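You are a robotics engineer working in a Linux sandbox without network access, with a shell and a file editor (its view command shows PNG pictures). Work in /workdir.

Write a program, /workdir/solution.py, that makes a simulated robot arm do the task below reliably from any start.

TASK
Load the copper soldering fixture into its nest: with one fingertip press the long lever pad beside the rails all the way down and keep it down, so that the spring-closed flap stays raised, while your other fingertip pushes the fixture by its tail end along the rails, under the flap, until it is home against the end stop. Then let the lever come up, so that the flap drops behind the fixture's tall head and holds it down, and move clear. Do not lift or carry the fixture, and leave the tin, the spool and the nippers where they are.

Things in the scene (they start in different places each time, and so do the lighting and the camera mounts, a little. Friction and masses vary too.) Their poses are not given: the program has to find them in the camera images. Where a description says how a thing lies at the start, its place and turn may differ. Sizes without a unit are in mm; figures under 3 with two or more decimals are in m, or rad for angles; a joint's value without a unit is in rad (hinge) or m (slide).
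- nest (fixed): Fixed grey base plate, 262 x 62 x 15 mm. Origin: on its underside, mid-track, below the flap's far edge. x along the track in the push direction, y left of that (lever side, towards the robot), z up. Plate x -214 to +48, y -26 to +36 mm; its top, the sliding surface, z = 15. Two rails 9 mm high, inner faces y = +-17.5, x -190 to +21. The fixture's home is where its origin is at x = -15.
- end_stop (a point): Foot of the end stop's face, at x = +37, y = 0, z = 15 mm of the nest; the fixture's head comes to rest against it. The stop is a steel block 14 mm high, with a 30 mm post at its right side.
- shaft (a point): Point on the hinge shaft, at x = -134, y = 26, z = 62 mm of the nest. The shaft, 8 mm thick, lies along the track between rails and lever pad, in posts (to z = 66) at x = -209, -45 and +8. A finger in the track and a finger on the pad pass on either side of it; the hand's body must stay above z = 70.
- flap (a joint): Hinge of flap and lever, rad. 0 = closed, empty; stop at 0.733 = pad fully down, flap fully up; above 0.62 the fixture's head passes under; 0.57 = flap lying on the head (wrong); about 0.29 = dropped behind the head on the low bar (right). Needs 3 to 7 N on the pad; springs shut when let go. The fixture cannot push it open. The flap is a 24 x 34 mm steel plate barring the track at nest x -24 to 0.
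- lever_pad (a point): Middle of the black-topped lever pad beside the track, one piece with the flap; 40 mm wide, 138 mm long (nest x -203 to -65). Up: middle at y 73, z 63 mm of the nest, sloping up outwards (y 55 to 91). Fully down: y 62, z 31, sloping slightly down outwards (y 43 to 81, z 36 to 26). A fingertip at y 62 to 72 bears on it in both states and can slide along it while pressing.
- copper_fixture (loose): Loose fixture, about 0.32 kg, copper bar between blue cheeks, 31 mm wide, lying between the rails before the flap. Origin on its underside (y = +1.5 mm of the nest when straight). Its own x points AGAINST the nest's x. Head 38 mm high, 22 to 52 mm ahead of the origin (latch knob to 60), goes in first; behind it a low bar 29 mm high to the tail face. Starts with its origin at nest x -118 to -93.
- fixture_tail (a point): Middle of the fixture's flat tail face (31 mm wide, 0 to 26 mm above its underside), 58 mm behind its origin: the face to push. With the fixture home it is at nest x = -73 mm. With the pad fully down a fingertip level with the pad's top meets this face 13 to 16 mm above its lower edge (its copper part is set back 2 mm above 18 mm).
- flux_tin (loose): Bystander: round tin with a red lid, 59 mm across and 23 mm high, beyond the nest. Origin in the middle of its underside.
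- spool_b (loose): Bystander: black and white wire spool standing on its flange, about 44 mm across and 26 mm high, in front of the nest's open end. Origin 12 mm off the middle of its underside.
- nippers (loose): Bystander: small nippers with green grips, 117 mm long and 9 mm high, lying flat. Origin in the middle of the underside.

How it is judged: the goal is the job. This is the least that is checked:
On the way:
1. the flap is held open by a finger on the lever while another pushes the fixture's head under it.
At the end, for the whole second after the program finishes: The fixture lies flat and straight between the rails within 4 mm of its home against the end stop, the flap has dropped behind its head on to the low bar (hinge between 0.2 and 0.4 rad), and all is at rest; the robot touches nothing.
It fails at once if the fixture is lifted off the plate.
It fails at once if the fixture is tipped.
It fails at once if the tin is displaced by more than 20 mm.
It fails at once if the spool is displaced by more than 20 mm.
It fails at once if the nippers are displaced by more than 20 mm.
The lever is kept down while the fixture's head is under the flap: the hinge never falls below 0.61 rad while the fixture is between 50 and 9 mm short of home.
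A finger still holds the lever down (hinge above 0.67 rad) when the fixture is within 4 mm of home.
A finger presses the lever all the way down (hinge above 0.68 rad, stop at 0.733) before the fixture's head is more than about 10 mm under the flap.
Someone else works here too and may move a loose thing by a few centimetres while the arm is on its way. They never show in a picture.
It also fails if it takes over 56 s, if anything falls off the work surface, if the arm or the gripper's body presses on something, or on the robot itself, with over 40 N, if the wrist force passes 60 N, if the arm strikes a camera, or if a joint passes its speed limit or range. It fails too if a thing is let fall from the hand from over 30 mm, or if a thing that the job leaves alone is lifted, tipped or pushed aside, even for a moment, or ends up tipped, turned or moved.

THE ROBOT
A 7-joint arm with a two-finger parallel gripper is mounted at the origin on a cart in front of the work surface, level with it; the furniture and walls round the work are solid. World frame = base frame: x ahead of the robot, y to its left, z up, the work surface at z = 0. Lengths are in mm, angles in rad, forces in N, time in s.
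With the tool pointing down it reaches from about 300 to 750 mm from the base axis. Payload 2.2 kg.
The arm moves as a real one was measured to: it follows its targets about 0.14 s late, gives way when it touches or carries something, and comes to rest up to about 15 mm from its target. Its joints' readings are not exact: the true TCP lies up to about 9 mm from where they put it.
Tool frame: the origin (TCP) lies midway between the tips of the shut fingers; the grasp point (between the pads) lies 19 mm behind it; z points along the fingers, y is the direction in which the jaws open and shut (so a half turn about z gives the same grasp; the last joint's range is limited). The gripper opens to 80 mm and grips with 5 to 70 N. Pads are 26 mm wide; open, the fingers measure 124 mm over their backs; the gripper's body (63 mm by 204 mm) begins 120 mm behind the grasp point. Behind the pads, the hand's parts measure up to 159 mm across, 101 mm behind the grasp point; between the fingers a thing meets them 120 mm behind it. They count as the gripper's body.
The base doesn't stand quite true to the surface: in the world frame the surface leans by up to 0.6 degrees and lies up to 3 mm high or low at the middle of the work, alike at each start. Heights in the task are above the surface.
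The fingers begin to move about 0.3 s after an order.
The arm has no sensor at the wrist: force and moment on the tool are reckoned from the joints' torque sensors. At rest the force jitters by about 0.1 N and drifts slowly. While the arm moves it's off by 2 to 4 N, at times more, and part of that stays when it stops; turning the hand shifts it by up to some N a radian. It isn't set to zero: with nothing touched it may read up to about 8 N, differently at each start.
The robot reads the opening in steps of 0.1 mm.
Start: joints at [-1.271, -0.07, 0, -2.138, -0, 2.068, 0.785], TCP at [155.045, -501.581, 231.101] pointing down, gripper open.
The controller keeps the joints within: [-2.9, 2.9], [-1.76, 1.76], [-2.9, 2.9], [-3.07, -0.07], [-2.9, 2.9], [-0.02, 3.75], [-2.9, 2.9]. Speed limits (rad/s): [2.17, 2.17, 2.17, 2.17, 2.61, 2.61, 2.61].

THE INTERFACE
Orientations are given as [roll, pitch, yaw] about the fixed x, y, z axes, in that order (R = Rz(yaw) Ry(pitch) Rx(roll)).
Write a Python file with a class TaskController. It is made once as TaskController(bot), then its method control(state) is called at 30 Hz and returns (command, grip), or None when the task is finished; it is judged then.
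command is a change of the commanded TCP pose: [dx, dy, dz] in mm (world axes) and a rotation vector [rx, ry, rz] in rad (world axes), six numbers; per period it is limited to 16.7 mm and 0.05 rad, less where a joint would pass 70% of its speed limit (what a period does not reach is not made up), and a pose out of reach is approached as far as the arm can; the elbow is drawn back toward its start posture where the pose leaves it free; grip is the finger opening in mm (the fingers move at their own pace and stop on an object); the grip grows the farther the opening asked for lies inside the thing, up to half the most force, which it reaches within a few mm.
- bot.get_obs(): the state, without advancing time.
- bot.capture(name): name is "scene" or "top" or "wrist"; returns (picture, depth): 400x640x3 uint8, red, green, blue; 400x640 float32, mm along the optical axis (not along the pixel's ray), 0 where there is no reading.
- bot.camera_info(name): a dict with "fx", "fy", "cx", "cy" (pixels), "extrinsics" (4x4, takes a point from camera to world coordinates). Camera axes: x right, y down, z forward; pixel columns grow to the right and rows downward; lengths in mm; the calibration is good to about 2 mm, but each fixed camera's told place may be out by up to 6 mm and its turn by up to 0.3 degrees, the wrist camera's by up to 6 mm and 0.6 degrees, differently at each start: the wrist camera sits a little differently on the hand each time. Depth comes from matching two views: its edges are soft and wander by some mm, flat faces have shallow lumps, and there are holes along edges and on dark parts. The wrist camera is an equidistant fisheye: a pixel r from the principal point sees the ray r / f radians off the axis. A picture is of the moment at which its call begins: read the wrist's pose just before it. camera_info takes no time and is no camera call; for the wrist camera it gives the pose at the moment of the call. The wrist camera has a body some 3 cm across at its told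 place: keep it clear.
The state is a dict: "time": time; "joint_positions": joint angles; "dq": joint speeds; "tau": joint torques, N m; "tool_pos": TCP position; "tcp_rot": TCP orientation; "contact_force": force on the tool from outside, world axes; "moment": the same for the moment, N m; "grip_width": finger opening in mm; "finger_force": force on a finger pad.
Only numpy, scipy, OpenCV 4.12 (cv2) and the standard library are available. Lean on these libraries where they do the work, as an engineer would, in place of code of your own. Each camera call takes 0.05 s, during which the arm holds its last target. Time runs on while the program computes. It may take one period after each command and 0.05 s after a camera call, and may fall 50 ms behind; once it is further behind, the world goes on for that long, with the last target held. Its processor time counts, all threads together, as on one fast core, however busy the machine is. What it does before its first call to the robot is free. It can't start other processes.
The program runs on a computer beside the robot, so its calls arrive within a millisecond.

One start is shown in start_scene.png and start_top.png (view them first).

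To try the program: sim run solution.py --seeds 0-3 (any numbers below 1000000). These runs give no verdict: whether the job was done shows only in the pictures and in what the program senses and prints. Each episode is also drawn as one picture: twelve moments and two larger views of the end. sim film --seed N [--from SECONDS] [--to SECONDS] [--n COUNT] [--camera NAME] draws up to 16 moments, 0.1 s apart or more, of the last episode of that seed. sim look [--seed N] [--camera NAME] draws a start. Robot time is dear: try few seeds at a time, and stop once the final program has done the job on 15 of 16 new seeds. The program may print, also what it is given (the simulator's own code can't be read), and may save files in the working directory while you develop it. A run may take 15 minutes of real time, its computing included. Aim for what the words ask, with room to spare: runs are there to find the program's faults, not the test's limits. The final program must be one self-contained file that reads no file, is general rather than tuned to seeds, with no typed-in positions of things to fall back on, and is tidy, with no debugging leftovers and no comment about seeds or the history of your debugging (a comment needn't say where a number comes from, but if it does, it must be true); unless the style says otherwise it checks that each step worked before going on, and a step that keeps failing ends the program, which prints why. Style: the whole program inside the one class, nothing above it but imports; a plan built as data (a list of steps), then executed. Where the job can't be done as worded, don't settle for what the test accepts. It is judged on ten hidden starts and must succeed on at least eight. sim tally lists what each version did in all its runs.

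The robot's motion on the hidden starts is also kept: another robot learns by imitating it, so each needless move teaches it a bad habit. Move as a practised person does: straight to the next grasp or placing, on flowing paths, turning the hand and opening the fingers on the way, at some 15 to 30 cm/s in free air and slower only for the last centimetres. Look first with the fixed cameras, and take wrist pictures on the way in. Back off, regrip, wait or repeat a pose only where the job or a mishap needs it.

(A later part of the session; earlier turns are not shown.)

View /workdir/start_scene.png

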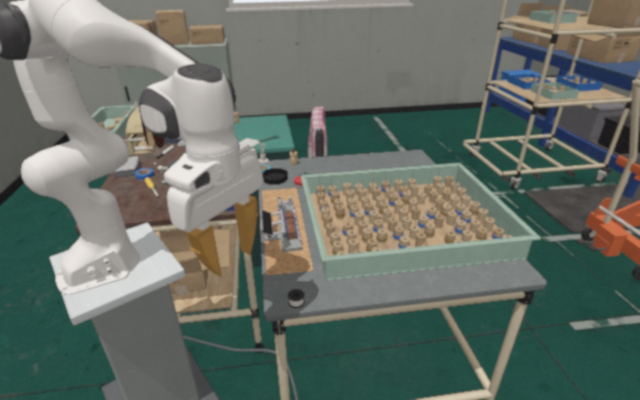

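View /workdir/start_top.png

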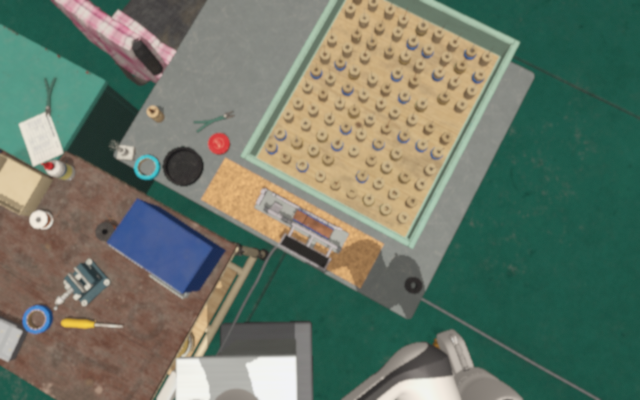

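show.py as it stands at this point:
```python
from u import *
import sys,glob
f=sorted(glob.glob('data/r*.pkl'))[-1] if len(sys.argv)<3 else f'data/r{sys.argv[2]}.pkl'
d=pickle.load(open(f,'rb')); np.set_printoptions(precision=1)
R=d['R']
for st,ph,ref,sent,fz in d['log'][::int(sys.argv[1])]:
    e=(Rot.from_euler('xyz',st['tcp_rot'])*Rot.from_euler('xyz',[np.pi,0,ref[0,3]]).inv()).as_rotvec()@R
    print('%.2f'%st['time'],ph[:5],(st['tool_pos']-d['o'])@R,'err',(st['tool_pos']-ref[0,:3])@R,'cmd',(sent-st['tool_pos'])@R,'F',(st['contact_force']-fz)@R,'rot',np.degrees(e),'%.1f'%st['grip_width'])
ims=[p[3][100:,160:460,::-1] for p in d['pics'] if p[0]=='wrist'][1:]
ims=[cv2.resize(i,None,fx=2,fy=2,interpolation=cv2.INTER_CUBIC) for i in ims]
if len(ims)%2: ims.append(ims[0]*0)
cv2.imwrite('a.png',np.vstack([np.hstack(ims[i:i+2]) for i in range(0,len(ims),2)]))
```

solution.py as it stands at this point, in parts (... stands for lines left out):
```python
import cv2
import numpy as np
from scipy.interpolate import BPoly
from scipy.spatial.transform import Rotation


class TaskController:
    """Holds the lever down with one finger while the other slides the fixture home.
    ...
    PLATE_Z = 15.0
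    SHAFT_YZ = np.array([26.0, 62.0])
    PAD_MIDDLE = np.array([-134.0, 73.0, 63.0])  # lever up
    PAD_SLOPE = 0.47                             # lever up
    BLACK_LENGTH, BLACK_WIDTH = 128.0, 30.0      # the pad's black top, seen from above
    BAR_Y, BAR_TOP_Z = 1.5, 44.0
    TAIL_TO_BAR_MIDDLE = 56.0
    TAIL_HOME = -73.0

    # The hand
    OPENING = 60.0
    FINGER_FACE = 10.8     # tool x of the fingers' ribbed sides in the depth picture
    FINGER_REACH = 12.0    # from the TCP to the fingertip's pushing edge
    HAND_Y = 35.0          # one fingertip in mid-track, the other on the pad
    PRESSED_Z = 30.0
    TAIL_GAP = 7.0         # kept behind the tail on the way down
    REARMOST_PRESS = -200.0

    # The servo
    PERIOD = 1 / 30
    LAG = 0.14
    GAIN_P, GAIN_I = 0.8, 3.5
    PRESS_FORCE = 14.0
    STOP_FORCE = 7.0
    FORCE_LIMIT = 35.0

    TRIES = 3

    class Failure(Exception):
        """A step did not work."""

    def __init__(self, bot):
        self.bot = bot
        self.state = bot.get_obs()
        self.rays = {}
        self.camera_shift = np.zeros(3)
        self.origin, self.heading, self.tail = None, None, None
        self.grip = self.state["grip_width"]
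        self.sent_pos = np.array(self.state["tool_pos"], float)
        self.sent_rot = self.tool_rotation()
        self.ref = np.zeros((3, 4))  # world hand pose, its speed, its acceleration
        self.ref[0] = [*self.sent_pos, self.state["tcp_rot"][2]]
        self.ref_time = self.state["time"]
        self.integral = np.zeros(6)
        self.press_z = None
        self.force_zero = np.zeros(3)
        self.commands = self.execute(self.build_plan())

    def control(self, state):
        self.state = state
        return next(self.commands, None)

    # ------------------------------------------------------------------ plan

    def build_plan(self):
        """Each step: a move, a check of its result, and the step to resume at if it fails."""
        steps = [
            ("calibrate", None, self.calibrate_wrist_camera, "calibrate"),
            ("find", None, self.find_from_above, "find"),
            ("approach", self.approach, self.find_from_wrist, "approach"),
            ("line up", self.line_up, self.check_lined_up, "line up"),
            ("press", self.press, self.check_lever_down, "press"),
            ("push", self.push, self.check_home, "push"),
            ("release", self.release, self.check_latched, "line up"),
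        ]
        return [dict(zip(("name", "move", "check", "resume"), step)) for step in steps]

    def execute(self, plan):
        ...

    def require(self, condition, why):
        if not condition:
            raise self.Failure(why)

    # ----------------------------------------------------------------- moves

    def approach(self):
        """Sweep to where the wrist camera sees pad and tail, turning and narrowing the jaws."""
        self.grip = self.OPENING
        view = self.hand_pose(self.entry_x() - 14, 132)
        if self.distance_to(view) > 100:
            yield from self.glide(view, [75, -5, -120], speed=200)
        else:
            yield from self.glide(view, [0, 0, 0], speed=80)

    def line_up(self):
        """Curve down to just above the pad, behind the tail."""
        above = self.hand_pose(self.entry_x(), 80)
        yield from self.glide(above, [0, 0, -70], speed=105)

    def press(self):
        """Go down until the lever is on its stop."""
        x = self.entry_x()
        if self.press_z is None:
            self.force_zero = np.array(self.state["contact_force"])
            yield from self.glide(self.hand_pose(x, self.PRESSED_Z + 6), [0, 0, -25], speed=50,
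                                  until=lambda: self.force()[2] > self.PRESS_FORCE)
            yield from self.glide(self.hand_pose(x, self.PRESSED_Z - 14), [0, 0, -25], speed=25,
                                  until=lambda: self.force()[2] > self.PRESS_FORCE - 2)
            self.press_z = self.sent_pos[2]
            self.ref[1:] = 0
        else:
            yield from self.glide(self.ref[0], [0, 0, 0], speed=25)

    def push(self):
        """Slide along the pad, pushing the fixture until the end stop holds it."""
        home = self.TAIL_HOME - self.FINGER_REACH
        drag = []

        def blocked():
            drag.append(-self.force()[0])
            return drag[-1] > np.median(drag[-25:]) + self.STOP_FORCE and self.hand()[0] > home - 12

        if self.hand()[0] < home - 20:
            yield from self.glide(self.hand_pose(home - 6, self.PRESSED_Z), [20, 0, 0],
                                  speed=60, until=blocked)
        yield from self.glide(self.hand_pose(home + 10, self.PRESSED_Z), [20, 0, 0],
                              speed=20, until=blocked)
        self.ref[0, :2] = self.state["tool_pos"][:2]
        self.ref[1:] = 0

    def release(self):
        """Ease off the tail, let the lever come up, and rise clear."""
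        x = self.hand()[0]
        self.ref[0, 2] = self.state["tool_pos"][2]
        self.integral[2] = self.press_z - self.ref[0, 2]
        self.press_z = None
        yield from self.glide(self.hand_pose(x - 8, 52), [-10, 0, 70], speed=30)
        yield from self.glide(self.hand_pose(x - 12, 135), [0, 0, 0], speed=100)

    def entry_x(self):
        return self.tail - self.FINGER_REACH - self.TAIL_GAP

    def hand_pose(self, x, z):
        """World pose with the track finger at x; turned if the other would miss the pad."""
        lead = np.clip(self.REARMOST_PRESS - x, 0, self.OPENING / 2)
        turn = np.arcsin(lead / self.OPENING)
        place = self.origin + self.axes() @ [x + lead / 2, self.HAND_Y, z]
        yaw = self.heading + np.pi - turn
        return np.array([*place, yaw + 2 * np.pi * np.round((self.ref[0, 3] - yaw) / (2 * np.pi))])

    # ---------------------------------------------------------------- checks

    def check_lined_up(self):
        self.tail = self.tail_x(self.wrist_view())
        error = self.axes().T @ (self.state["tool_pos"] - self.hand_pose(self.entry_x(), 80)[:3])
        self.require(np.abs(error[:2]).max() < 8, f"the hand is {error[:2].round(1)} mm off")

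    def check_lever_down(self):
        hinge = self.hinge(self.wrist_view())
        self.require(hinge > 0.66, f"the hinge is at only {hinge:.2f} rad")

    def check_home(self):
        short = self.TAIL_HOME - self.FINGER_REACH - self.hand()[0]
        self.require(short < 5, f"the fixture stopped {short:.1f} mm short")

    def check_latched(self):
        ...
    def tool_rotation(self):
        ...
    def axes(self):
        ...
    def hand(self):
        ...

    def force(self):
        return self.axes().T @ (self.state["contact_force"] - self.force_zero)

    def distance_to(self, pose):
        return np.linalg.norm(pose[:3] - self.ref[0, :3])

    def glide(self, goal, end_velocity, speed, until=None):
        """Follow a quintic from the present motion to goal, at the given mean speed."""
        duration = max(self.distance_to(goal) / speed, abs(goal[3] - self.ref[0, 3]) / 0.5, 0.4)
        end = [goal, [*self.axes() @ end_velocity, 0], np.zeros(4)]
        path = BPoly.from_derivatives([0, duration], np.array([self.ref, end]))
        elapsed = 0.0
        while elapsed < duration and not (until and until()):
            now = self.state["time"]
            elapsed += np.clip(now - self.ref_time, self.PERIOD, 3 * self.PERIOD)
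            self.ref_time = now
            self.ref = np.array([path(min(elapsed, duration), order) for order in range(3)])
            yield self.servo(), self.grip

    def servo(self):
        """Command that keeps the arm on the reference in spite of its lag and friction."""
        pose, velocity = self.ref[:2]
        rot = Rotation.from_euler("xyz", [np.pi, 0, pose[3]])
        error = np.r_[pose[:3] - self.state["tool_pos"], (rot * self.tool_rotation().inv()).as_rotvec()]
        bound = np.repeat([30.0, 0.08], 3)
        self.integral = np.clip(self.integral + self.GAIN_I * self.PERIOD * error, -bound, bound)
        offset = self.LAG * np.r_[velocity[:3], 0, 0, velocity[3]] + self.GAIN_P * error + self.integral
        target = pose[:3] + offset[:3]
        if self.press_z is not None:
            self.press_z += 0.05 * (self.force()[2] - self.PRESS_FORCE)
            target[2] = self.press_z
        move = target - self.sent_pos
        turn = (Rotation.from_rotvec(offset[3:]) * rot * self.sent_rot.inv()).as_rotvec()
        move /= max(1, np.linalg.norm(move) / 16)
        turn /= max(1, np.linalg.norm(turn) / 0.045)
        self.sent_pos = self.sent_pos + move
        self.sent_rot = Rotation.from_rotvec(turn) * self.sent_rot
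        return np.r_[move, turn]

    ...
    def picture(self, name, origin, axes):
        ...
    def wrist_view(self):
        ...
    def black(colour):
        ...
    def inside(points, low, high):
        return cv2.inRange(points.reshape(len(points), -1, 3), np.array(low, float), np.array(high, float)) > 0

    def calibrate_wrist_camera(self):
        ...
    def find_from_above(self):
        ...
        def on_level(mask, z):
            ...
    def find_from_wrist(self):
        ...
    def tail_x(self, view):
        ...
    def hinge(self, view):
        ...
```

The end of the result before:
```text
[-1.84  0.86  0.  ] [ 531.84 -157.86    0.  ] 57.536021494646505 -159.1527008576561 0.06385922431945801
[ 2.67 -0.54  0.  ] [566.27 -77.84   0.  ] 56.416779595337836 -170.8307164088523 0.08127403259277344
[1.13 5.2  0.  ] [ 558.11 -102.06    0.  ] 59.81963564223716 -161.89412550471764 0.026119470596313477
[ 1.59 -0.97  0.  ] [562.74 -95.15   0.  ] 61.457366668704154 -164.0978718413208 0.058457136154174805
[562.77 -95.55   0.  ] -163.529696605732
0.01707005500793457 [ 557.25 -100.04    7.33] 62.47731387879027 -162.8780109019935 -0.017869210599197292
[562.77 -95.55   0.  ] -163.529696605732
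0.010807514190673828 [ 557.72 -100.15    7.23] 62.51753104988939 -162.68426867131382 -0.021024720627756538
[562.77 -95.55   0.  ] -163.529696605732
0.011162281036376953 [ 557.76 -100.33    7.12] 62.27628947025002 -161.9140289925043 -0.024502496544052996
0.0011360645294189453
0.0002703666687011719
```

```bash
cd /workdir; bash mkdev.sh; sim run dev.py --seeds 0; python3 show.py 3
```

View /workdir/a.png

```text
seed 0: ran (9.7 s, 0.05 s of it while the program computed)
  peaks (forces smoothed over 0.04 s; joint_speed as a share of its limit): {'wrist_N': 25.79, 'joint_speed': 0.55}
  printed:
    [ 1.53 -0.91  0.  ]
    0.00 find o [562.77 -95.55   0.  ] hd 61.38 tail -163.4 hand [-551.67  163.47  231.28] F [ 1.64 -0.92 -1.54]
    2.05 approach o [ 558.12 -101.14    7.09] hd 62.08 tail -161.9 hand [-183.68   32.99  121.36] F [ 1.21 -8.37 -2.02]
    2.50 line up o [ 558.12 -101.14    7.09] hd 62.08 tail -161.4 hand [-182.72   35.43   72.83] F [ 0.37 -7.76 -4.56]
       hinge 0.636
    3.78 press o [ 558.12 -101.14    7.09] hd 62.08 tail -161.4 hand [-179.95   28.5    31.26] F [ 1.67 -4.11 12.44]
    step 'press' failed: the hinge is at only 0.64 rad
       hinge 0.722
    4.20 press o [ 558.12 -101.14    7.09] hd 62.08 tail -161.4 hand [-180.8    30.93   26.35] F [ 3.21 -0.04 20.16]
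    6.52 push o [ 558.12 -101.14    7.09] hd 62.08 tail -161.4 hand [-82.53  39.35  23.48] F [-19.19   8.54  17.02]
       hinge 0.270
    fixture loaded: tail -0.4 mm from home, hinge at 0.27 rad
    8.35 release o [ 558.12 -101.14    7.09] hd 62.08 tail -73.4 hand [-91.32  34.31 141.86] F [-0.5   0.47  3.31]
    log 1799217690_1098
seed 0 drawn, picture: /workdir/pics/film_6_0.png
1 run
0.00 appro [-542.5  168.7  224.2] err [-0.  0.  0.] cmd [ 0.2 -0.1 -0. ] F [ 1.6 -0.9 -1.5] rot [-0.  0.  0.] 80.5
0.25 appro [-542.5  168.6  224.2] err [-2.7  1.1  0.1] cmd [10.8 -4.6 -0.3] F [ 1.2 -0.8 -1.6] rot [-0.   0.   0.4] 80.5
0.35 appro [-540.3  167.2  223.6] err [-6.3  2.2 -0.3] cmd [24.5 -9.5  0.1] F [-0.6  0.5 -1.2] rot [ 0.  -0.   0.8] 80.5
0.45 appro [-532.4  162.2  221.7] err [-8.4  1.4 -1.8] cmd [ 37.4 -11.5   2.8] F [-1.   0.7 -2.6] rot [ 0.3 -0.2  0.8] 80.5
0.55 appro [-517.1  153.8  219.4] err [-7.7 -0.7 -3.4] cmd [ 45.4 -10.4   6.2] F [ 0.6 -0.2 -2.5] rot [ 0.6 -0.3  0.8] 74.3
0.65 appro [-495.9  143.9  218.6] err [-5.5 -2.5 -3. ] cmd [49.8 -8.9  5.9] F [ 1.5 -1.  -1.1] rot [ 0.7 -0.2  0.9] 64.7
0.75 appro [-470.4  133.5  219. ] err [-3.2 -3.1 -0.7] cmd [52.2 -8.9  1.6] F [ 1.6 -1.4 -2.2] rot [ 0.5 -0.1  0.8] 60.6
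0.85 appro [-442.   123.8  218.9] err [-1.3 -1.7  1.5] cmd [ 53.7 -12.2  -3.8] F [ 1.7 -3.8 -1.5] rot [0.2 0.  0.7] 60.1
0.95 appro [-411.7  113.3  216.5] err [-0.1 -0.2  2.3] cmd [ 54.4 -15.7  -7.1] F [ 1.1 -2.4 -1.6] rot [0.1 0.1 0.5] 60.0
1.05 appro [-380.1  101.4  211.8] err [1.1 0.3 1.6] cmd [ 53.3 -16.9  -7.9] F [ 1.7 -4.  -3.3] rot [0.  0.2 0.4] 60.0
1.15 appro [-348.1   89.1  206.1] err [2.3 0.4 1. ] cmd [ 50.  -16.7  -8.5] F [ 1.  -5.5 -2.7] rot [-0.   0.3  0.2] 60.0
1.25 appro [-317.3   78.6  201.6] err [3.2 1.7 2.5] cmd [ 45.6 -18.3 -13.1] F [ 0.5 -5.9 -0.9] rot [-0.1  0.4  0.1] 60.0
1.35 appro [-289.    69.2  197. ] err [3.3 3.  4.9] cmd [ 40.9 -19.8 -20.4] F [ 0.8 -5.7 -2.3] rot [-0.3  0.6 -0.1] 60.0
1.45 appro [-263.5   59.8  189.8] err [3.4 3.  5.7] cmd [ 35.2 -18.7 -25.3] F [ 1.1 -6.4 -2.3] rot [-0.5  0.6 -0.3] 60.0
1.55 appro [-240.8   51.7  178.7] err [4.1 2.5 3.6] cmd [ 27.5 -16.2 -24.3] F [ 2.  -6.5 -2.6] rot [-0.5  0.2 -0.5] 60.0
1.65 appro [-221.5   45.7  165.4] err [5.2 2.2 0.3] cmd [ 18.4 -13.8 -20.2] F [ 3.6 -8.1 -4.4] rot [-0.3 -0.4 -0.7] 60.0
1.75 appro [-207.7   41.3  153. ] err [ 4.6  1.7 -1.4] cmd [ 12.6 -11.1 -17.8] F [ 2.2 -6.7 -4.1] rot [-0.1 -0.6 -0.8] 60.0
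1.85 appro [-198.1   37.6  142.3] err [ 3.2  0.3 -0.6] cmd [  9.7  -6.8 -19.6] F [ 0.7 -7.7 -2.2] rot [-0.  -0.4 -0.7] 60.0
1.95 appro [-190.1   34.4  132.6] err [ 2.7 -1.9  1.5] cmd [  7.1  -1.3 -24.1] F [ 2.7 -7.2 -2.4] rot [-0.  -0.4 -0.5] 60.0
2.05 line  [-183.7   33.   121.4] err [ 2.7 -2.7  0.5] cmd [  5.1   1.3 -22.7] F [ 1.2 -8.4 -2. ] rot [-0.1 -0.4 -0.3] 60.0
2.20 line  [-177.4   34.9  104.7] err [ 2.6 -0.2  1.8] cmd [ -3.8  -2.4 -24.9] F [ 2.1 -5.5 -1.5] rot [ 0.2 -0.3 -0.3] 60.0
2.30 line  [-177.1   34.2   93.7] err [ 3.  -0.8  1.5] cmd [ -8.5  -0.8 -22.4] F [ 2.6 -5.6 -1.8] rot [-0.1 -0.1 -0.2] 60.0
2.40 line  [-179.6   35.    81.8] err [ 1.3 -0.  -1.8] cmd [ -5.3  -2.1 -13. ] F [ 1.8 -6.2 -3.5] rot [-0.  -0.1 -0.2] 60.0
2.50 press [-182.7   35.4   72.8] err [-1.8  0.4 -4.8] cmd [ 1.  -3.1 -5.5] F [0. 0. 0.] rot [ 0.2 -0.2 -0.4] 60.0
2.65 press [-182.4   34.6   67.2] err [-1.6 -0.4 -0.2] cmd [  1.3  -1.5 -12.9] F [ 0.7 -0.2  2.4] rot [ 0.2 -0.2 -0.2] 60.0
2.75 press [-180.8   33.3   63.6] err [ 0.  -1.7  2.8] cmd [ -1.3   1.2 -18.3] F [-0.1  0.8  3.2] rot [-0.1 -0.   0. ] 60.0
2.85 press [-179.5   34.3   56.6] err [ 1.2 -0.7  1.8] cmd [ -3.6  -0.1 -16.4] F [-0.3  0.5  2.6] rot [-0.1 -0.   0.1] 60.0
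2.95 press [-179.6   34.    50. ] err [ 1.  -1.   0.4] cmd [ -3.6   0.7 -13.2] F [ 2.7 -0.1  6.9] rot [-0.2 -0.1 -0. ] 60.0
3.05 press [-179.6   33.1   45.9] err [ 0.8 -1.9  0.7] cmd [ -3.8   2.9 -12.8] F [ 3.5 -1.9  5. ] rot [-0.3 -0.1 -0. ] 60.0
3.15 press [-179.6   32.4   43.3] err [ 0.8 -2.6  1.9] cmd [ -4.1   5.  -14.3] F [ 1.1 -1.7  5.7] rot [-0.4 -0.1 -0. ] 60.0
3.25 press [-179.6   31.8   41.5] err [ 0.8 -3.2  3. ] cmd [ -4.3   7.1 -16.5] F [ 1.5 -1.9  8.4] rot [-0.4 -0.  -0. ] 60.0
3.35 press [-179.6   31.1   39.6] err [ 0.7 -3.9  3.6] cmd [ -4.5   9.6 -18.5] F [ 1.4 -1.4  8.8] rot [-0.5 -0.  -0. ] 60.0
3.45 press [-179.6   30.4   37.6] err [ 0.7 -4.6  4.1] cmd [ -4.8  12.5 -20.8] F [ 1.4 -1.  10.1] rot [-0.7 -0.  -0. ] 60.0
3.55 press [-179.7   29.5   35.7] err [ 0.7 -5.5  4.7] cmd [ -5.   15.8 -23.4] F [ 2.9 -1.1 10.4] rot [-0.8 -0.  -0. ] 60.0
3.65 press [-179.7   28.7   33.9] err [ 0.7 -6.3  5.4] cmd [ -5.2  19.5 -26.4] F [ 2.2 -3.9 10.6] rot [-0.9  0.  -0. ] 59.9
3.75 press [-179.8   28.2   32.1] err [ 0.6 -6.8  6.1] cmd [ -5.2  22.7 -29.7] F [ 2.6 -3.8 11.1] rot [-1.  0. -0.] 59.9
3.90 press [-180.8   31.    27. ] err [-0.5 -4.   1. ] cmd [ -3.3  19.4 -24.9] F [ 1.6 -2.6 13.1] rot [-0.5  0.1 -0.1] 60.0
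4.00 press [-180.7   30.8   26.3] err [-0.3 -4.2  0.3] cmd [ -3.4  21.2 -23.1] F [ 1.5  0.9 20.9] rot [-0.5  0.1 -0.1] 60.0
4.10 press [-180.8   30.9   26.3] err [-0.4 -4.1  0.3] cmd [ -3.1  22.5 -22. ] F [ 2.6  0.5 21.2] rot [-0.5  0.1 -0.1] 60.0
4.20 push [-180.8   30.9   26.4] err [-0.4 -4.1  0.4] cmd [ -2.8  23.9 -21.1] F [ 3.2 -0.  20.2] rot [-0.5  0.2 -0. ] 60.0
4.35 push [-180.7   31.    26.4] err [-1.5 -4.   0.3] cmd [  2.   25.1 -20.3] F [ 2.2 -1.2 18.6] rot [-0.4  0.3  0. ] 60.0
4.45 push [-180.4   31.1   26.5] err [-4.  -3.9  0.3] cmd [ 10.2  26.3 -19.9] F [-0.4 -2.1 17.2] rot [-0.4  0.3  0.1] 60.0
4.55 push [-179.9   31.2   26.5] err [-8.2 -3.8  0.1] cmd [ 23.   27.5 -19.4] F [-4.9 -2.8 17.5] rot [-0.4  0.4  0.2] 60.0
4.65 push [-177.6   32.7   26.1] err [-12.7  -2.3  -0.7] cmd [ 37.7  25.9 -18.7] F [-8.4 -1.2 14.4] rot [-0.1  0.4  0.3] 60.0
4.75 push [-169.7   36.4   24.8] err [-13.3   1.4  -2.4] cmd [ 45.6  19.1 -17.4] F [-12.1  -1.3  12.3] rot [0.5 0.5 0.1] 60.0
4.85 push [-159.7   37.4   24.3] err [-13.    2.4  -3.4] cmd [ 50.9  16.6 -16.9] F [-13.9  -0.1  13.9] rot [ 0.6  0.5 -0.2] 60.1
4.95 push [-148.1   37.8   24.3] err [-11.7   2.8  -3.9] cmd [ 53.3  14.9 -17.1] F [-12.8  -0.5  11.4] rot [ 0.6  0.5 -0.2] 60.1
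5.05 push [-134.4   38.7   24.3] err [-8.2  3.7 -4.4] cmd [ 49.8  12.2 -17.5] F [-10.1  -1.6  10.1] rot [ 0.5  0.5 -0.1] 60.1
5.15 push [-120.1   39.9   24. ] err [-3.5  4.9 -5.1] cmd [ 41.6   8.4 -17.8] F [-9.9  0.2 11.2] rot [ 0.5  0.5 -0. ] 60.1
5.25 push [-109.3   41.4   23.4] err [-1.1  6.4 -6.1] cmd [ 35.8   3.6 -17.5] F [-11.   -0.4  10.7] rot [0.6 0.5 0.2] 60.1
5.35 push [-103.    41.7   23.3] err [-1.4  6.7 -6.5] cmd [ 34.3   0.6 -18. ] F [-9.8  1.  11.6] rot [0.5 0.5 0.3] 60.1
5.45 push [-100.1   41.6   23.3] err [-3.4  6.6 -6.6] cmd [ 36.5  -1.4 -18.2] F [-12.    1.   12.8] rot [0.4 0.5 0.2] 60.1
5.55 push [-98.5  41.3  23.2] err [-5.1  6.3 -6.8] cmd [ 39.2  -3.1 -18.2] F [-12.4   2.7  14. ] rot [0.4 0.5 0.2] 60.1
5.65 push [-96.5  41.1  23.3] err [-5.3  6.1 -6.7] cmd [ 40.6  -4.8 -18.3] F [-12.8   4.1  13.7] rot [0.4 0.4 0.2] 60.1
5.75 push [-93.1  40.7  23.3] err [-3.4  5.7 -6.7] cmd [ 38.5  -6.3 -18.2] F [-11.6   3.9  15.8] rot [0.4 0.3 0.2] 60.1
5.85 push [-90.1  40.5  23.3] err [-2.4  5.5 -6.7] cmd [ 37.6  -7.9 -18.2] F [-10.4   5.4  14.2] rot [0.4 0.2 0.3] 60.1
5.95 push [-87.6  40.3  23.3] err [-1.9  5.3 -6.7] cmd [ 37.4  -9.4 -18.1] F [-12.3   4.5  14.6] rot [0.4 0.2 0.2] 60.1
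6.05 push [-85.7  40.1  23.4] err [-2.1  5.1 -6.6] cmd [ 38.4 -10.7 -17.9] F [-11.9   6.9  15.3] rot [0.4 0.2 0.2] 60.1
6.15 push [-84.   39.8  23.4] err [-2.4  4.8 -6.6] cmd [ 39.8 -11.9 -17.8] F [-11.4   6.7  15.1] rot [0.4 0.2 0.1] 60.1
6.25 push [-83.3  39.6  23.4] err [-3.7  4.6 -6.6] cmd [ 43.2 -13.2 -17.7] F [-13.6   6.6  15.2] rot [0.5 0.3 0. ] 60.1
6.35 push [-83.1  39.5  23.4] err [-5.5  4.5 -6.6] cmd [ 48.1 -14.6 -17.4] F [-14.8   7.2  15.8] rot [ 0.5  0.3 -0. ] 60.1
6.45 push [-82.7  39.4  23.4] err [-7.1  4.4 -6.6] cmd [ 53.2 -16.  -17.1] F [-17.5   7.9  16.6] rot [ 0.5  0.4 -0.1] 60.1
6.55 relea [-82.5  39.4  23.5] err [ 0.  0. -0.] cmd [ 38.4  -8.7 -16.9] F [-19.3   8.5  17. ] rot [ 0.6  0.5 -0.3] 60.0
6.65 relea [-82.9  39.5  23.4] err [-0.2  0.3 -0.2] cmd [ 38.5  -9.5 -16.4] F [-14.6   8.   17.2] rot [ 0.6  0.3 -0.7] 60.0
6.75 relea [-82.9  39.4  23.4] err [ 0.2  0.6 -0.5] cmd [ 37.5 -10.7 -15.2] F [-13.5   8.9  17. ] rot [ 0.7  0.2 -0.7] 60.0
6.85 relea [-82.9  39.4  23.4] err [ 0.8  1.1 -1.3] cmd [ 35.8 -12.3 -12.6] F [-13.2   9.9  16.6] rot [ 0.7  0.1 -0.5] 60.0
6.95 relea [-83.   39.3  23.4] err [ 1.7  1.9 -2.8] cmd [ 33.4 -14.3  -7.9] F [-12.5  10.7  17.3] rot [ 0.7  0.  -0.5] 60.1
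7.05 relea [-83.   39.2  23.4] err [ 2.7  2.6 -5.2] cmd [ 30.6 -16.4  -0.5] F [-11.9  11.   15.8] rot [ 0.7 -0.1 -0.4] 60.1
7.15 relea [-83.1  39.   23.8] err [ 3.8  3.1 -8.5] cmd [ 27.3 -18.2   9.7] F [-10.5  12.   12. ] rot [ 0.7 -0.2 -0.4] 60.1
7.25 relea [-82.9  38.7  24.5] err [  5.2   3.3 -12.7] cmd [ 23.2 -19.3  22.8] F [-7.7  7.3  3. ] rot [ 0.6 -0.3 -0.4] 60.1
7.35 relea [-83.   36.7  27. ] err [  6.2   1.6 -16.1] cmd [ 19.4 -16.9  35.6] F [-8.2  5.2  0.5] rot [ 0.3 -0.4 -0.6] 60.0
7.45 relea [-83.7  34.7  33.6] err [  6.5  -0.3 -16.2] cmd [ 16.7 -13.2  42.3] F [-7.2  3.5 -1.8] rot [ 0.1 -0.4 -0.5] 60.0
7.55 relea [-83.1  29.4  46.6] err [  8.1  -5.6 -10.3] cmd [11.4 -2.6 37.6] F [0.7 1.9 1. ] rot [-0.5 -0.6 -0.3] 60.0
7.65 relea [-77.8  23.5  63.2] err [ 14.3 -11.5  -3.2] cmd [-3.9 11.8 31.3] F [ 1.  -0.9  2.7] rot [-1.4 -0.9  0.1] 60.0
7.75 relea [-77.7  26.6  77.2] err [15.3 -8.4 -2.2] cmd [-10.9   9.5  34.9] F [ 1.9 -0.2  1.8] rot [-1.  -0.7  0.3] 60.0
7.85 relea [-83.2  30.5  91.1] err [10.4 -4.5 -3.8] cmd [-6.2  4.4 40.8] F [1.7 0.  1.8] rot [-0.5 -0.4  0.1] 60.0
7.95 relea [-89.   31.6 108. ] err [ 5.  -3.4 -2.4] cmd [ 1.4  3.7 37.6] F [-0.4  2.5  2.4] rot [-0.4 -0.2 -0. ] 60.0
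8.05 relea [-91.4  31.5 126.2] err [ 2.9 -3.5  2.8] cmd [ 4.2  5.1 22.5] F [1.5 0.3 2.5] rot [-0.5 -0.2 -0.1] 60.0
8.15 relea [-91.3  31.9 139.7] err [ 3.2 -3.1  8.1] cmd [2.9 5.5 3.5] F [0.3 0.7 3.5] rot [-0.7 -0.2 -0. ] 60.0
8.25 relea [-91.   33.  143.9] err [ 3.6 -2.   9.1] cmd [ 1.1  4.3 -7.9] F [-0.9  1.9  4.2] rot [-0.7 -0.2  0. ] 60.0
8.35 relea [-91.3  34.3 141.9] err [ 3.2 -0.7  6.9] cmd [ 0.7  2.8 -8.1] F [-0.5  0.5  3.3] rot [-0.4 -0.1  0. ] 60.0
```

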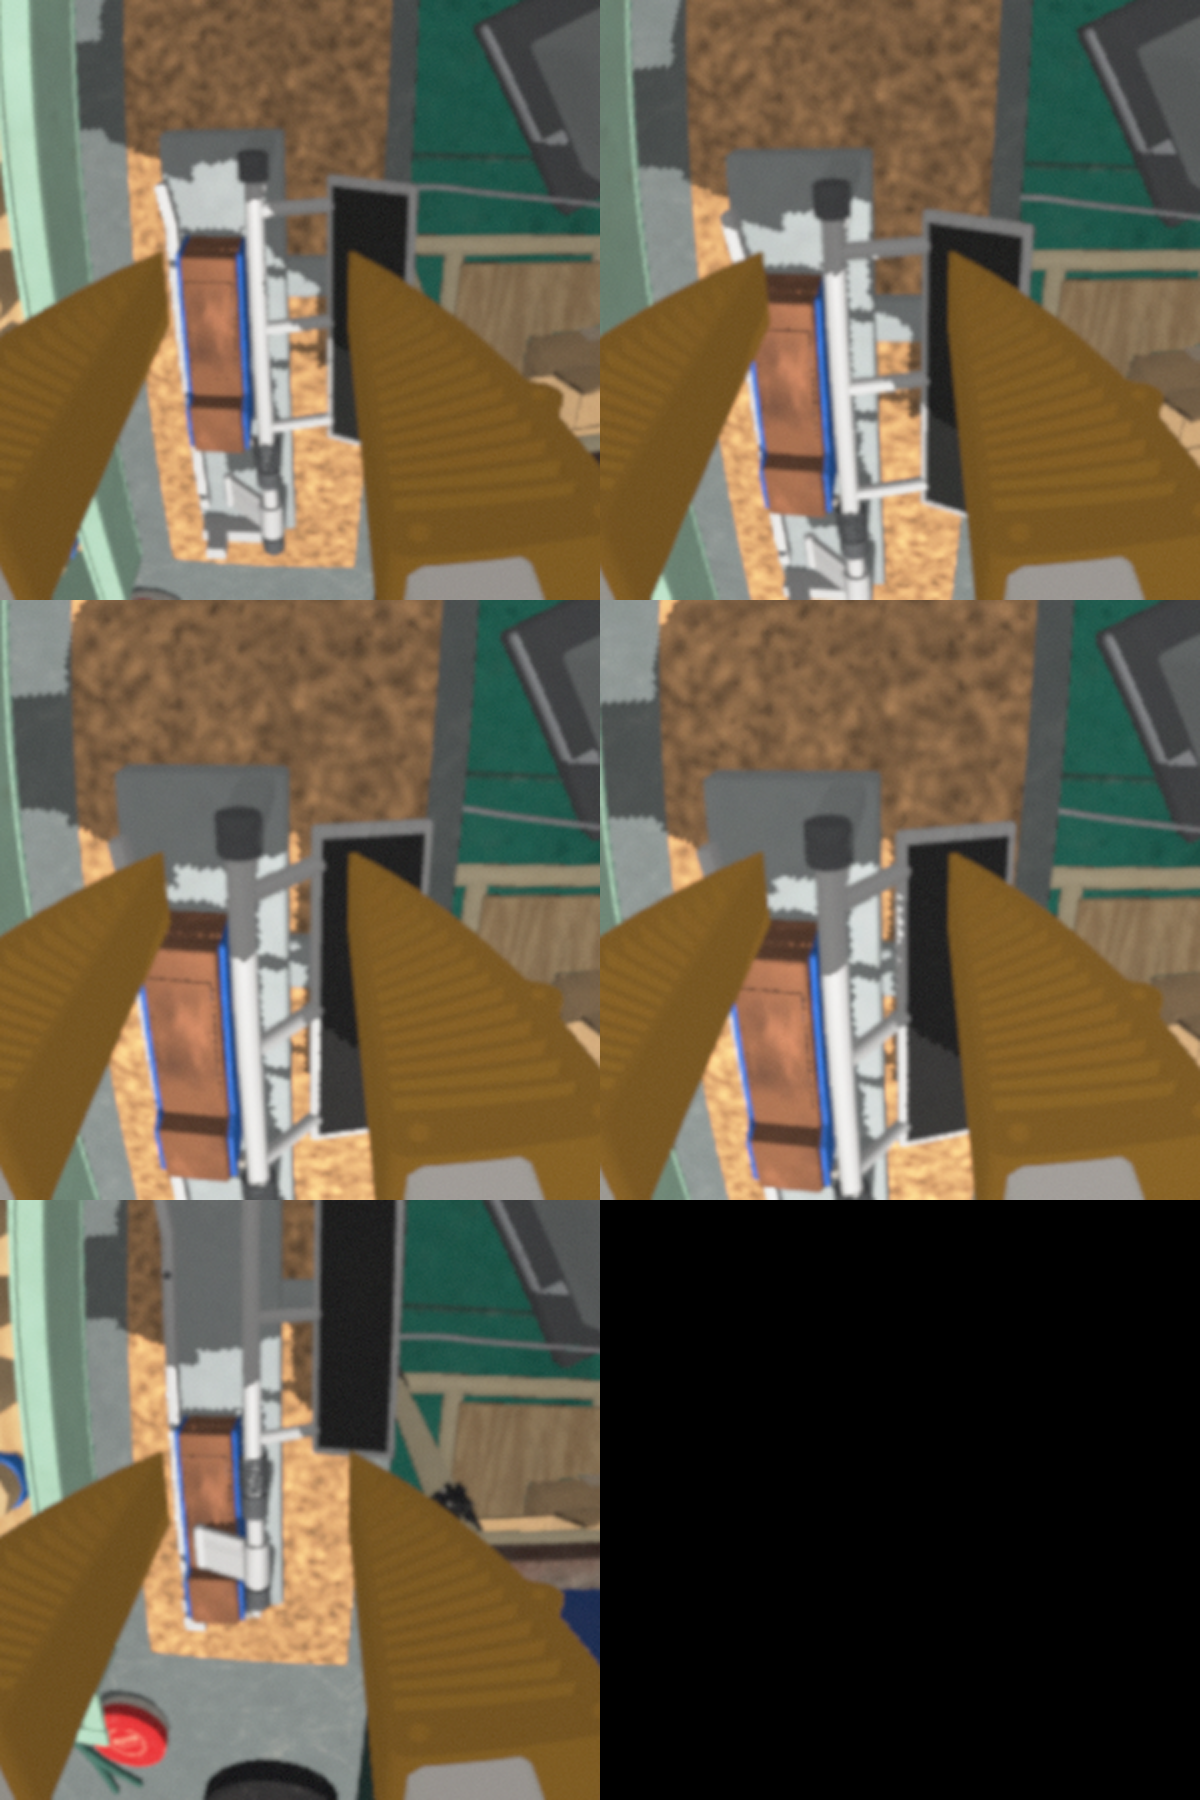

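```bash
cd /workdir; cat > ed.py <<'E'
import re
s=open('solution.py').read()
def between(a,b,new):
    global s
    i=s.index(a); j=s.index(b,i); s=s[:i]+new+s[j:]
between("    # The hand\n","    TRIES = 3",'''    # The hand
    OPENING = 61.0
    FINGER_FACE = 10.8       # tool x of the fingers' ribbed sides in a true depth picture
    FINGER_REACH = 10.5      # from the TCP to the fingertip's pushing edge
    TAIL_GAP = 8.0           # kept behind the tail on the way down
    REARMOST_PRESS = -200.0  # a fingertip farther back could miss the pad
    Y_UP, Y_DOWN = 40.0, 33.0  # the TCP follows the pad, which swings inwards as it sinks
    Z_DOWN = 29.0

    # The servo
    PERIOD = 1 / 30
    LAG = 0.14
    GAIN_P, GAIN_I = 1.3, 3.5
    DRAG_LEAD = 24.0         # lead of the target that makes up for the sliding friction
    PRESS_FORCE, STOP_FORCE, JAM_FORCE = 15.0, 5.0, 32.0

''')
between("        self.integral = np.zeros(6)","    # ------------------------------------------------------------------ plan",'''        self.integral = np.zeros(6)
        self.lead, self.wanted_lead = np.zeros(3), np.zeros(3)
        self.press_z = None          # world z of the target while the lever is held down
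        self.force_zero = np.zeros(3)
        self.recent = deque([self.state], maxlen=7)
        self.commands = self.execute(self.build_plan())

    def control(self, state):
        self.state = state
        self.recent.append(state)
        return next(self.commands, None)

''')
s=s.replace("import cv2\n","from collections import deque\n\nimport cv2\n")
s=s.replace('self.check_lever_down, "press")','self.check_lever_down, "line up")')
between("    def approach(self):","    def check_lever_down",'''    def approach(self):
        """Sweep to where the wrist camera sees pad and tail, turning and narrowing the jaws."""
        self.grip = self.OPENING
        view = self.hand_pose(self.entry_x() - 22, self.Y_UP + 1, 138)
        if self.distance_to(view) > 100:
            yield from self.glide(view, [80, -8, -115], speed=195)
        else:
            yield from self.glide(self.hand_pose(self.entry_x(), self.Y_DOWN, 150), [0, 0, 0], speed=80)

    def line_up(self):
        """Curve down to just above the pad, behind the tail."""
        if self.press_z is not None:
            yield from self.release()
        yield from self.glide(self.hand_pose(self.entry_x(), self.Y_UP, 82), [0, 0, -75], speed=105)

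    def press(self):
        """Follow the pad's arc down until the lever is on its stop."""
        x = self.entry_x()
        self.force_zero = np.mean([state["contact_force"] for state in self.recent], axis=0)

        def bottomed():
            return self.force()[2] > self.PRESS_FORCE

        for y, z, velocity, speed in [(self.Y_UP, 62, [0, 0, -60], 68),
                                      (self.Y_DOWN + 1.5, self.Z_DOWN + 4, [0, -12, -30], 48),
                                      (self.Y_DOWN - 4, self.Z_DOWN - 25, [0, 0, -30], 30)]:
            yield from self.glide(self.hand_pose(x, y, z), velocity, speed, until=bottomed)
        self.press_z = self.sent_pos[2]

    def push(self):
        """Slide along the pad, pushing the fixture until the end stop holds it."""
        home = self.TAIL_HOME - self.FINGER_REACH
        drag = deque(maxlen=25)

        def blocked():
            drag.append(-self.force()[0])
            stalled = np.linalg.norm(self.state["tool_pos"] - self.recent[0]["tool_pos"]) < 1.2
            at_stop = stalled and self.hand()[0] > home - 5 and drag[-1] > np.median(drag) + self.STOP_FORCE
            return at_stop or drag[-1] > self.JAM_FORCE

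        self.restart_servo(lead=[self.DRAG_LEAD, 0, 0])
        if self.hand()[0] < home - 15:
            yield from self.glide(self.hand_pose(home - 5, self.Y_DOWN, self.Z_DOWN), [25, 0, 0],
                                  speed=65, until=blocked)
        yield from self.glide(self.hand_pose(home + 20, self.Y_DOWN, self.Z_DOWN), [25, 0, 0],
                              speed=25, until=blocked)

    def release(self):
        """Ease off the tail, let the lever come up, and rise clear."""
        x = self.hand()[0]
        self.press_z = None
        self.restart_servo(lead=[-5, 0, 0])
        yield from self.glide(self.hand_pose(x - 7, self.Y_DOWN + 4, 50), [-10, 0, 75], speed=30)
        yield from self.glide(self.hand_pose(x - 11, self.Y_DOWN + 4, 125), [0, 0, 0], speed=95)

    def entry_x(self):
        return self.tail - self.FINGER_REACH - self.TAIL_GAP

    def hand_pose(self, x, y, z):
        """World pose with the track finger at x; turned if the other would miss the pad."""
        stagger = np.clip(self.REARMOST_PRESS - x, 0, self.OPENING / 2)
        place = self.origin + self.axes() @ [x + stagger / 2, y, z]
        yaw = self.heading + np.pi - np.arcsin(stagger / self.OPENING)
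        return np.array([*place, yaw + 2 * np.pi * np.round((self.ref[0, 3] - yaw) / (2 * np.pi))])

    # ---------------------------------------------------------------- checks

    def check_lined_up(self):
        """A last look at the tail, which may have been moved meanwhile."""
        self.tail = self.tail_x(self.wrist_view())
        goal = self.hand_pose(self.entry_x(), self.Y_UP, 0)
        dx, dy, _ = self.axes().T @ (self.state["tool_pos"] - goal[:3])
        self.require(-10 < dx < 5 and abs(dy) < 5, f"the hand is off by {dx:.1f}, {dy:.1f} mm")

''')
between("    def glide(self","        end = [goal",'''    def restart_servo(self, lead):
        """Go on from where the hand is, easing the target's present lead over to a new one."""
        self.ref[0, :3] = self.state["tool_pos"]
        self.ref[1:] = 0
        self.integral[:3] = 0
        self.lead = self.sent_pos - self.state["tool_pos"]
        self.wanted_lead = self.axes() @ lead

    def glide(self, goal, end_velocity, speed, until=None):
        """Follow a quintic from the present motion to goal, at the given mean speed."""
        duration = max(self.distance_to(goal) / speed, abs(goal[3] - self.ref[0, 3]) / 0.5, 0.25)
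''')
s=s.replace('''        target = pose[:3] + offset[:3]
''','''        self.lead += 0.25 * (self.wanted_lead - self.lead)
        target = pose[:3] + offset[:3] + self.lead
''')
s=s.replace("cv2.inRange(points.reshape(len(points), -1, 3),","cv2.inRange(points,")
open('solution.py','w').write(s)
E
python3 ed.py; bash mkdev.sh; sim run dev.py --seeds 1; python3 show.py 3
```

View /workdir/a.png

```text
seed 1: ran (3.92 s)
  peaks (forces smoothed over 0.04 s; joint_speed as a share of its limit): {'wrist_N': 4.09, 'joint_speed': 0.57}
  printed:
    [1.16 4.95 0.  ]
    0.00 find o [ 558.11 -102.06    0.  ] hd 59.82 tail -161.5 hand [-547.95  147.63  231.27] F [-2.3  -0.85 -0.44]
    1.97 approach o [ 558.11 -102.06    0.  ] hd 59.82 tail -161.5 hand [-195.49   40.5   133.74] F [-2.66  3.49  0.37]
    step 'approach' failed: the pad is partly hidden
    2.32 approach o [ 558.11 -102.06    0.  ] hd 59.82 tail -161.5 hand [-173.1    26.78  154.81] F [-3.15  2.14  1.67]
    step 'approach' failed: the pad is partly hidden
    2.57 approach o [ 558.11 -102.06    0.  ] hd 59.82 tail -161.5 hand [-183.46   35.18  152.14] F [-5.65  2.19 -1.72]
    step 'approach' failed: the pad is partly hidden
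    giving up after 3 tries
    log 1799217786_1148
seed 1 drawn, picture: /workdir/pics/film_7_1.png
1 run
0.00 appro [-548.   147.6  231.3] err [-0.  0.  0.] cmd [ 0.2 -0.1 -0. ] F [-2.3 -0.9 -0.4] rot [-0.  0.  0.] 80.5
0.20 appro [-547.9  147.6  231.3] err [-2.7  0.9  0.1] cmd [12.2 -4.2 -0.3] F [-2.8 -0.9 -0.7] rot [-0.   0.   0.5] 80.5
0.30 appro [-545.4  146.1  230.6] err [-6.   1.5 -0.4] cmd [27.1 -8.   0.6] F [-1.1  0.5  0.2] rot [ 0.1 -0.   0.7] 80.5
0.40 appro [-536.5  141.3  228.4] err [-7.2  0.2 -2.2] cmd [38.6 -7.3  4.8] F [-2.7  0.1  0.6] rot [ 0.3 -0.2  0.6] 80.5
0.50 appro [-520.2  134.2  226.6] err [-5.5 -1.8 -3.3] cmd [43.5 -4.6  7.9] F [-3.6 -0.1 -0.6] rot [ 0.6 -0.3  0.8] 74.3
0.60 appro [-499.3  126.7  226.9] err [-3.9 -2.7 -1.8] cmd [47.3 -3.6  4.7] F [-2.2 -1.5 -2.3] rot [ 0.5 -0.1  0.8] 64.8
0.70 appro [-475.   119.8  227.7] err [-2.8 -1.7  0.8] cmd [51.  -7.  -2.1] F [-5.  -0.1 -1.9] rot [ 0.3 -0.   0.7] 61.5
0.80 appro [-447.7  112.7  226.6] err [-2.   0.2  2. ] cmd [ 54.2 -12.4  -6.4] F [-4.4  0.7 -0.7] rot [0.1 0.1 0.6] 61.1
0.90 appro [-417.5  103.   222.6] err [-0.8  0.2  1.1] cmd [ 54.4 -13.3  -6.1] F [-2.7  0.9  0.9] rot [0.1 0.1 0.5] 61.0
1.00 appro [-385.5   91.8  217.2] err [ 0.9 -0.9 -0.3] cmd [ 51.4 -10.7  -4.1] F [-5.1  1.1  0.3] rot [0.1 0.1 0.4] 61.0
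1.10 appro [-354.1   81.5  212. ] err [ 1.9 -1.3 -0.6] cmd [48.  -8.9 -4.7] F [-3.9  0.1 -1.7] rot [0.1 0.1 0.3] 61.0
1.20 appro [-324.6   72.7  207.3] err [ 1.9 -0.7  0.6] cmd [45.3 -9.  -8.9] F [-4.2  1.3  0.3] rot [0.  0.1 0.1] 61.0
1.30 appro [-297.1   65.8  202.6] err [1.9 1.  2.8] cmd [ 41.2 -11.5 -15.9] F [-3.9  2.4  1.5] rot [-0.1  0.3 -0.1] 61.0
1.40 appro [-272.    60.4  196.7] err [2.3 2.9 4.8] cmd [ 35.  -14.9 -23.5] F [-5.2  1.3 -0.1] rot [-0.3  0.5 -0.2] 61.0
1.50 appro [-249.9   54.5  188.1] err [3.2 3.  5. ] cmd [ 26.9 -14.1 -27. ] F [-3.7  2.7 -0.2] rot [-0.4  0.4 -0.3] 61.0
1.60 appro [-231.8   48.7  176.3] err [3.8 1.7 2.9] cmd [ 18.8  -9.7 -24.7] F [-4.2  1.8 -0.2] rot [-0.4 -0.  -0.5] 61.0
1.70 appro [-218.1   44.4  163.3] err [3.8 0.4 0.4] cmd [ 12.7  -5.3 -20.2] F [-4.8  2.3 -0.5] rot [-0.1 -0.6 -0.7] 61.0
1.80 appro [-209.2   41.5  151.6] err [ 2.1 -0.7 -0.2] cmd [ 11.9  -1.2 -19.5] F [-4.7  3.8 -1.4] rot [ 0.  -0.4 -0.6] 61.0
1.90 appro [-200.8   40.2  140.9] err [ 1.9 -1.   0.5] cmd [  9.8   0.6 -21.5] F [-5.3  0.6 -0.3] rot [-0.  -0.3 -0.5] 61.0
2.05 appro [-190.1   41.7  125.5] err [ 0.5  3.2 -8.5] cmd [ 7.6 -7.7  8.1] F [-4.3  2.2 -2. ] rot [ 0.  -0.2 -0.7] 61.0
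2.15 appro [-184.7   41.7  122.3] err [ -2.4   7.4 -23. ] cmd [ 13.5 -20.5  56.2] F [-5.5  4.4 -4.8] rot [ 0.2 -0.3 -1.1] 61.0
2.25 appro [-176.6   34.8  137.1] err [  3.4   1.8 -12.9] cmd [-5.3 -8.7 39.7] F [-1.4  3.8 -3.7] rot [ 0.3 -0.2 -0.3] 61.0
2.40 appro [-175.3   20.9  167.6] err [  4.7 -12.1  17.6] cmd [-10.8  23.5 -28.2] F [-2.4  2.3  1.4] rot [-1.   0.2 -0.1] 61.0
2.50 appro [-181.4   27.5  163.1] err [-1.4 -5.5 13.1] cmd [  3.5  13.4 -28. ] F [-5.2  2.9  0.7] rot [-0.5  0.3 -0.6] 61.0
```

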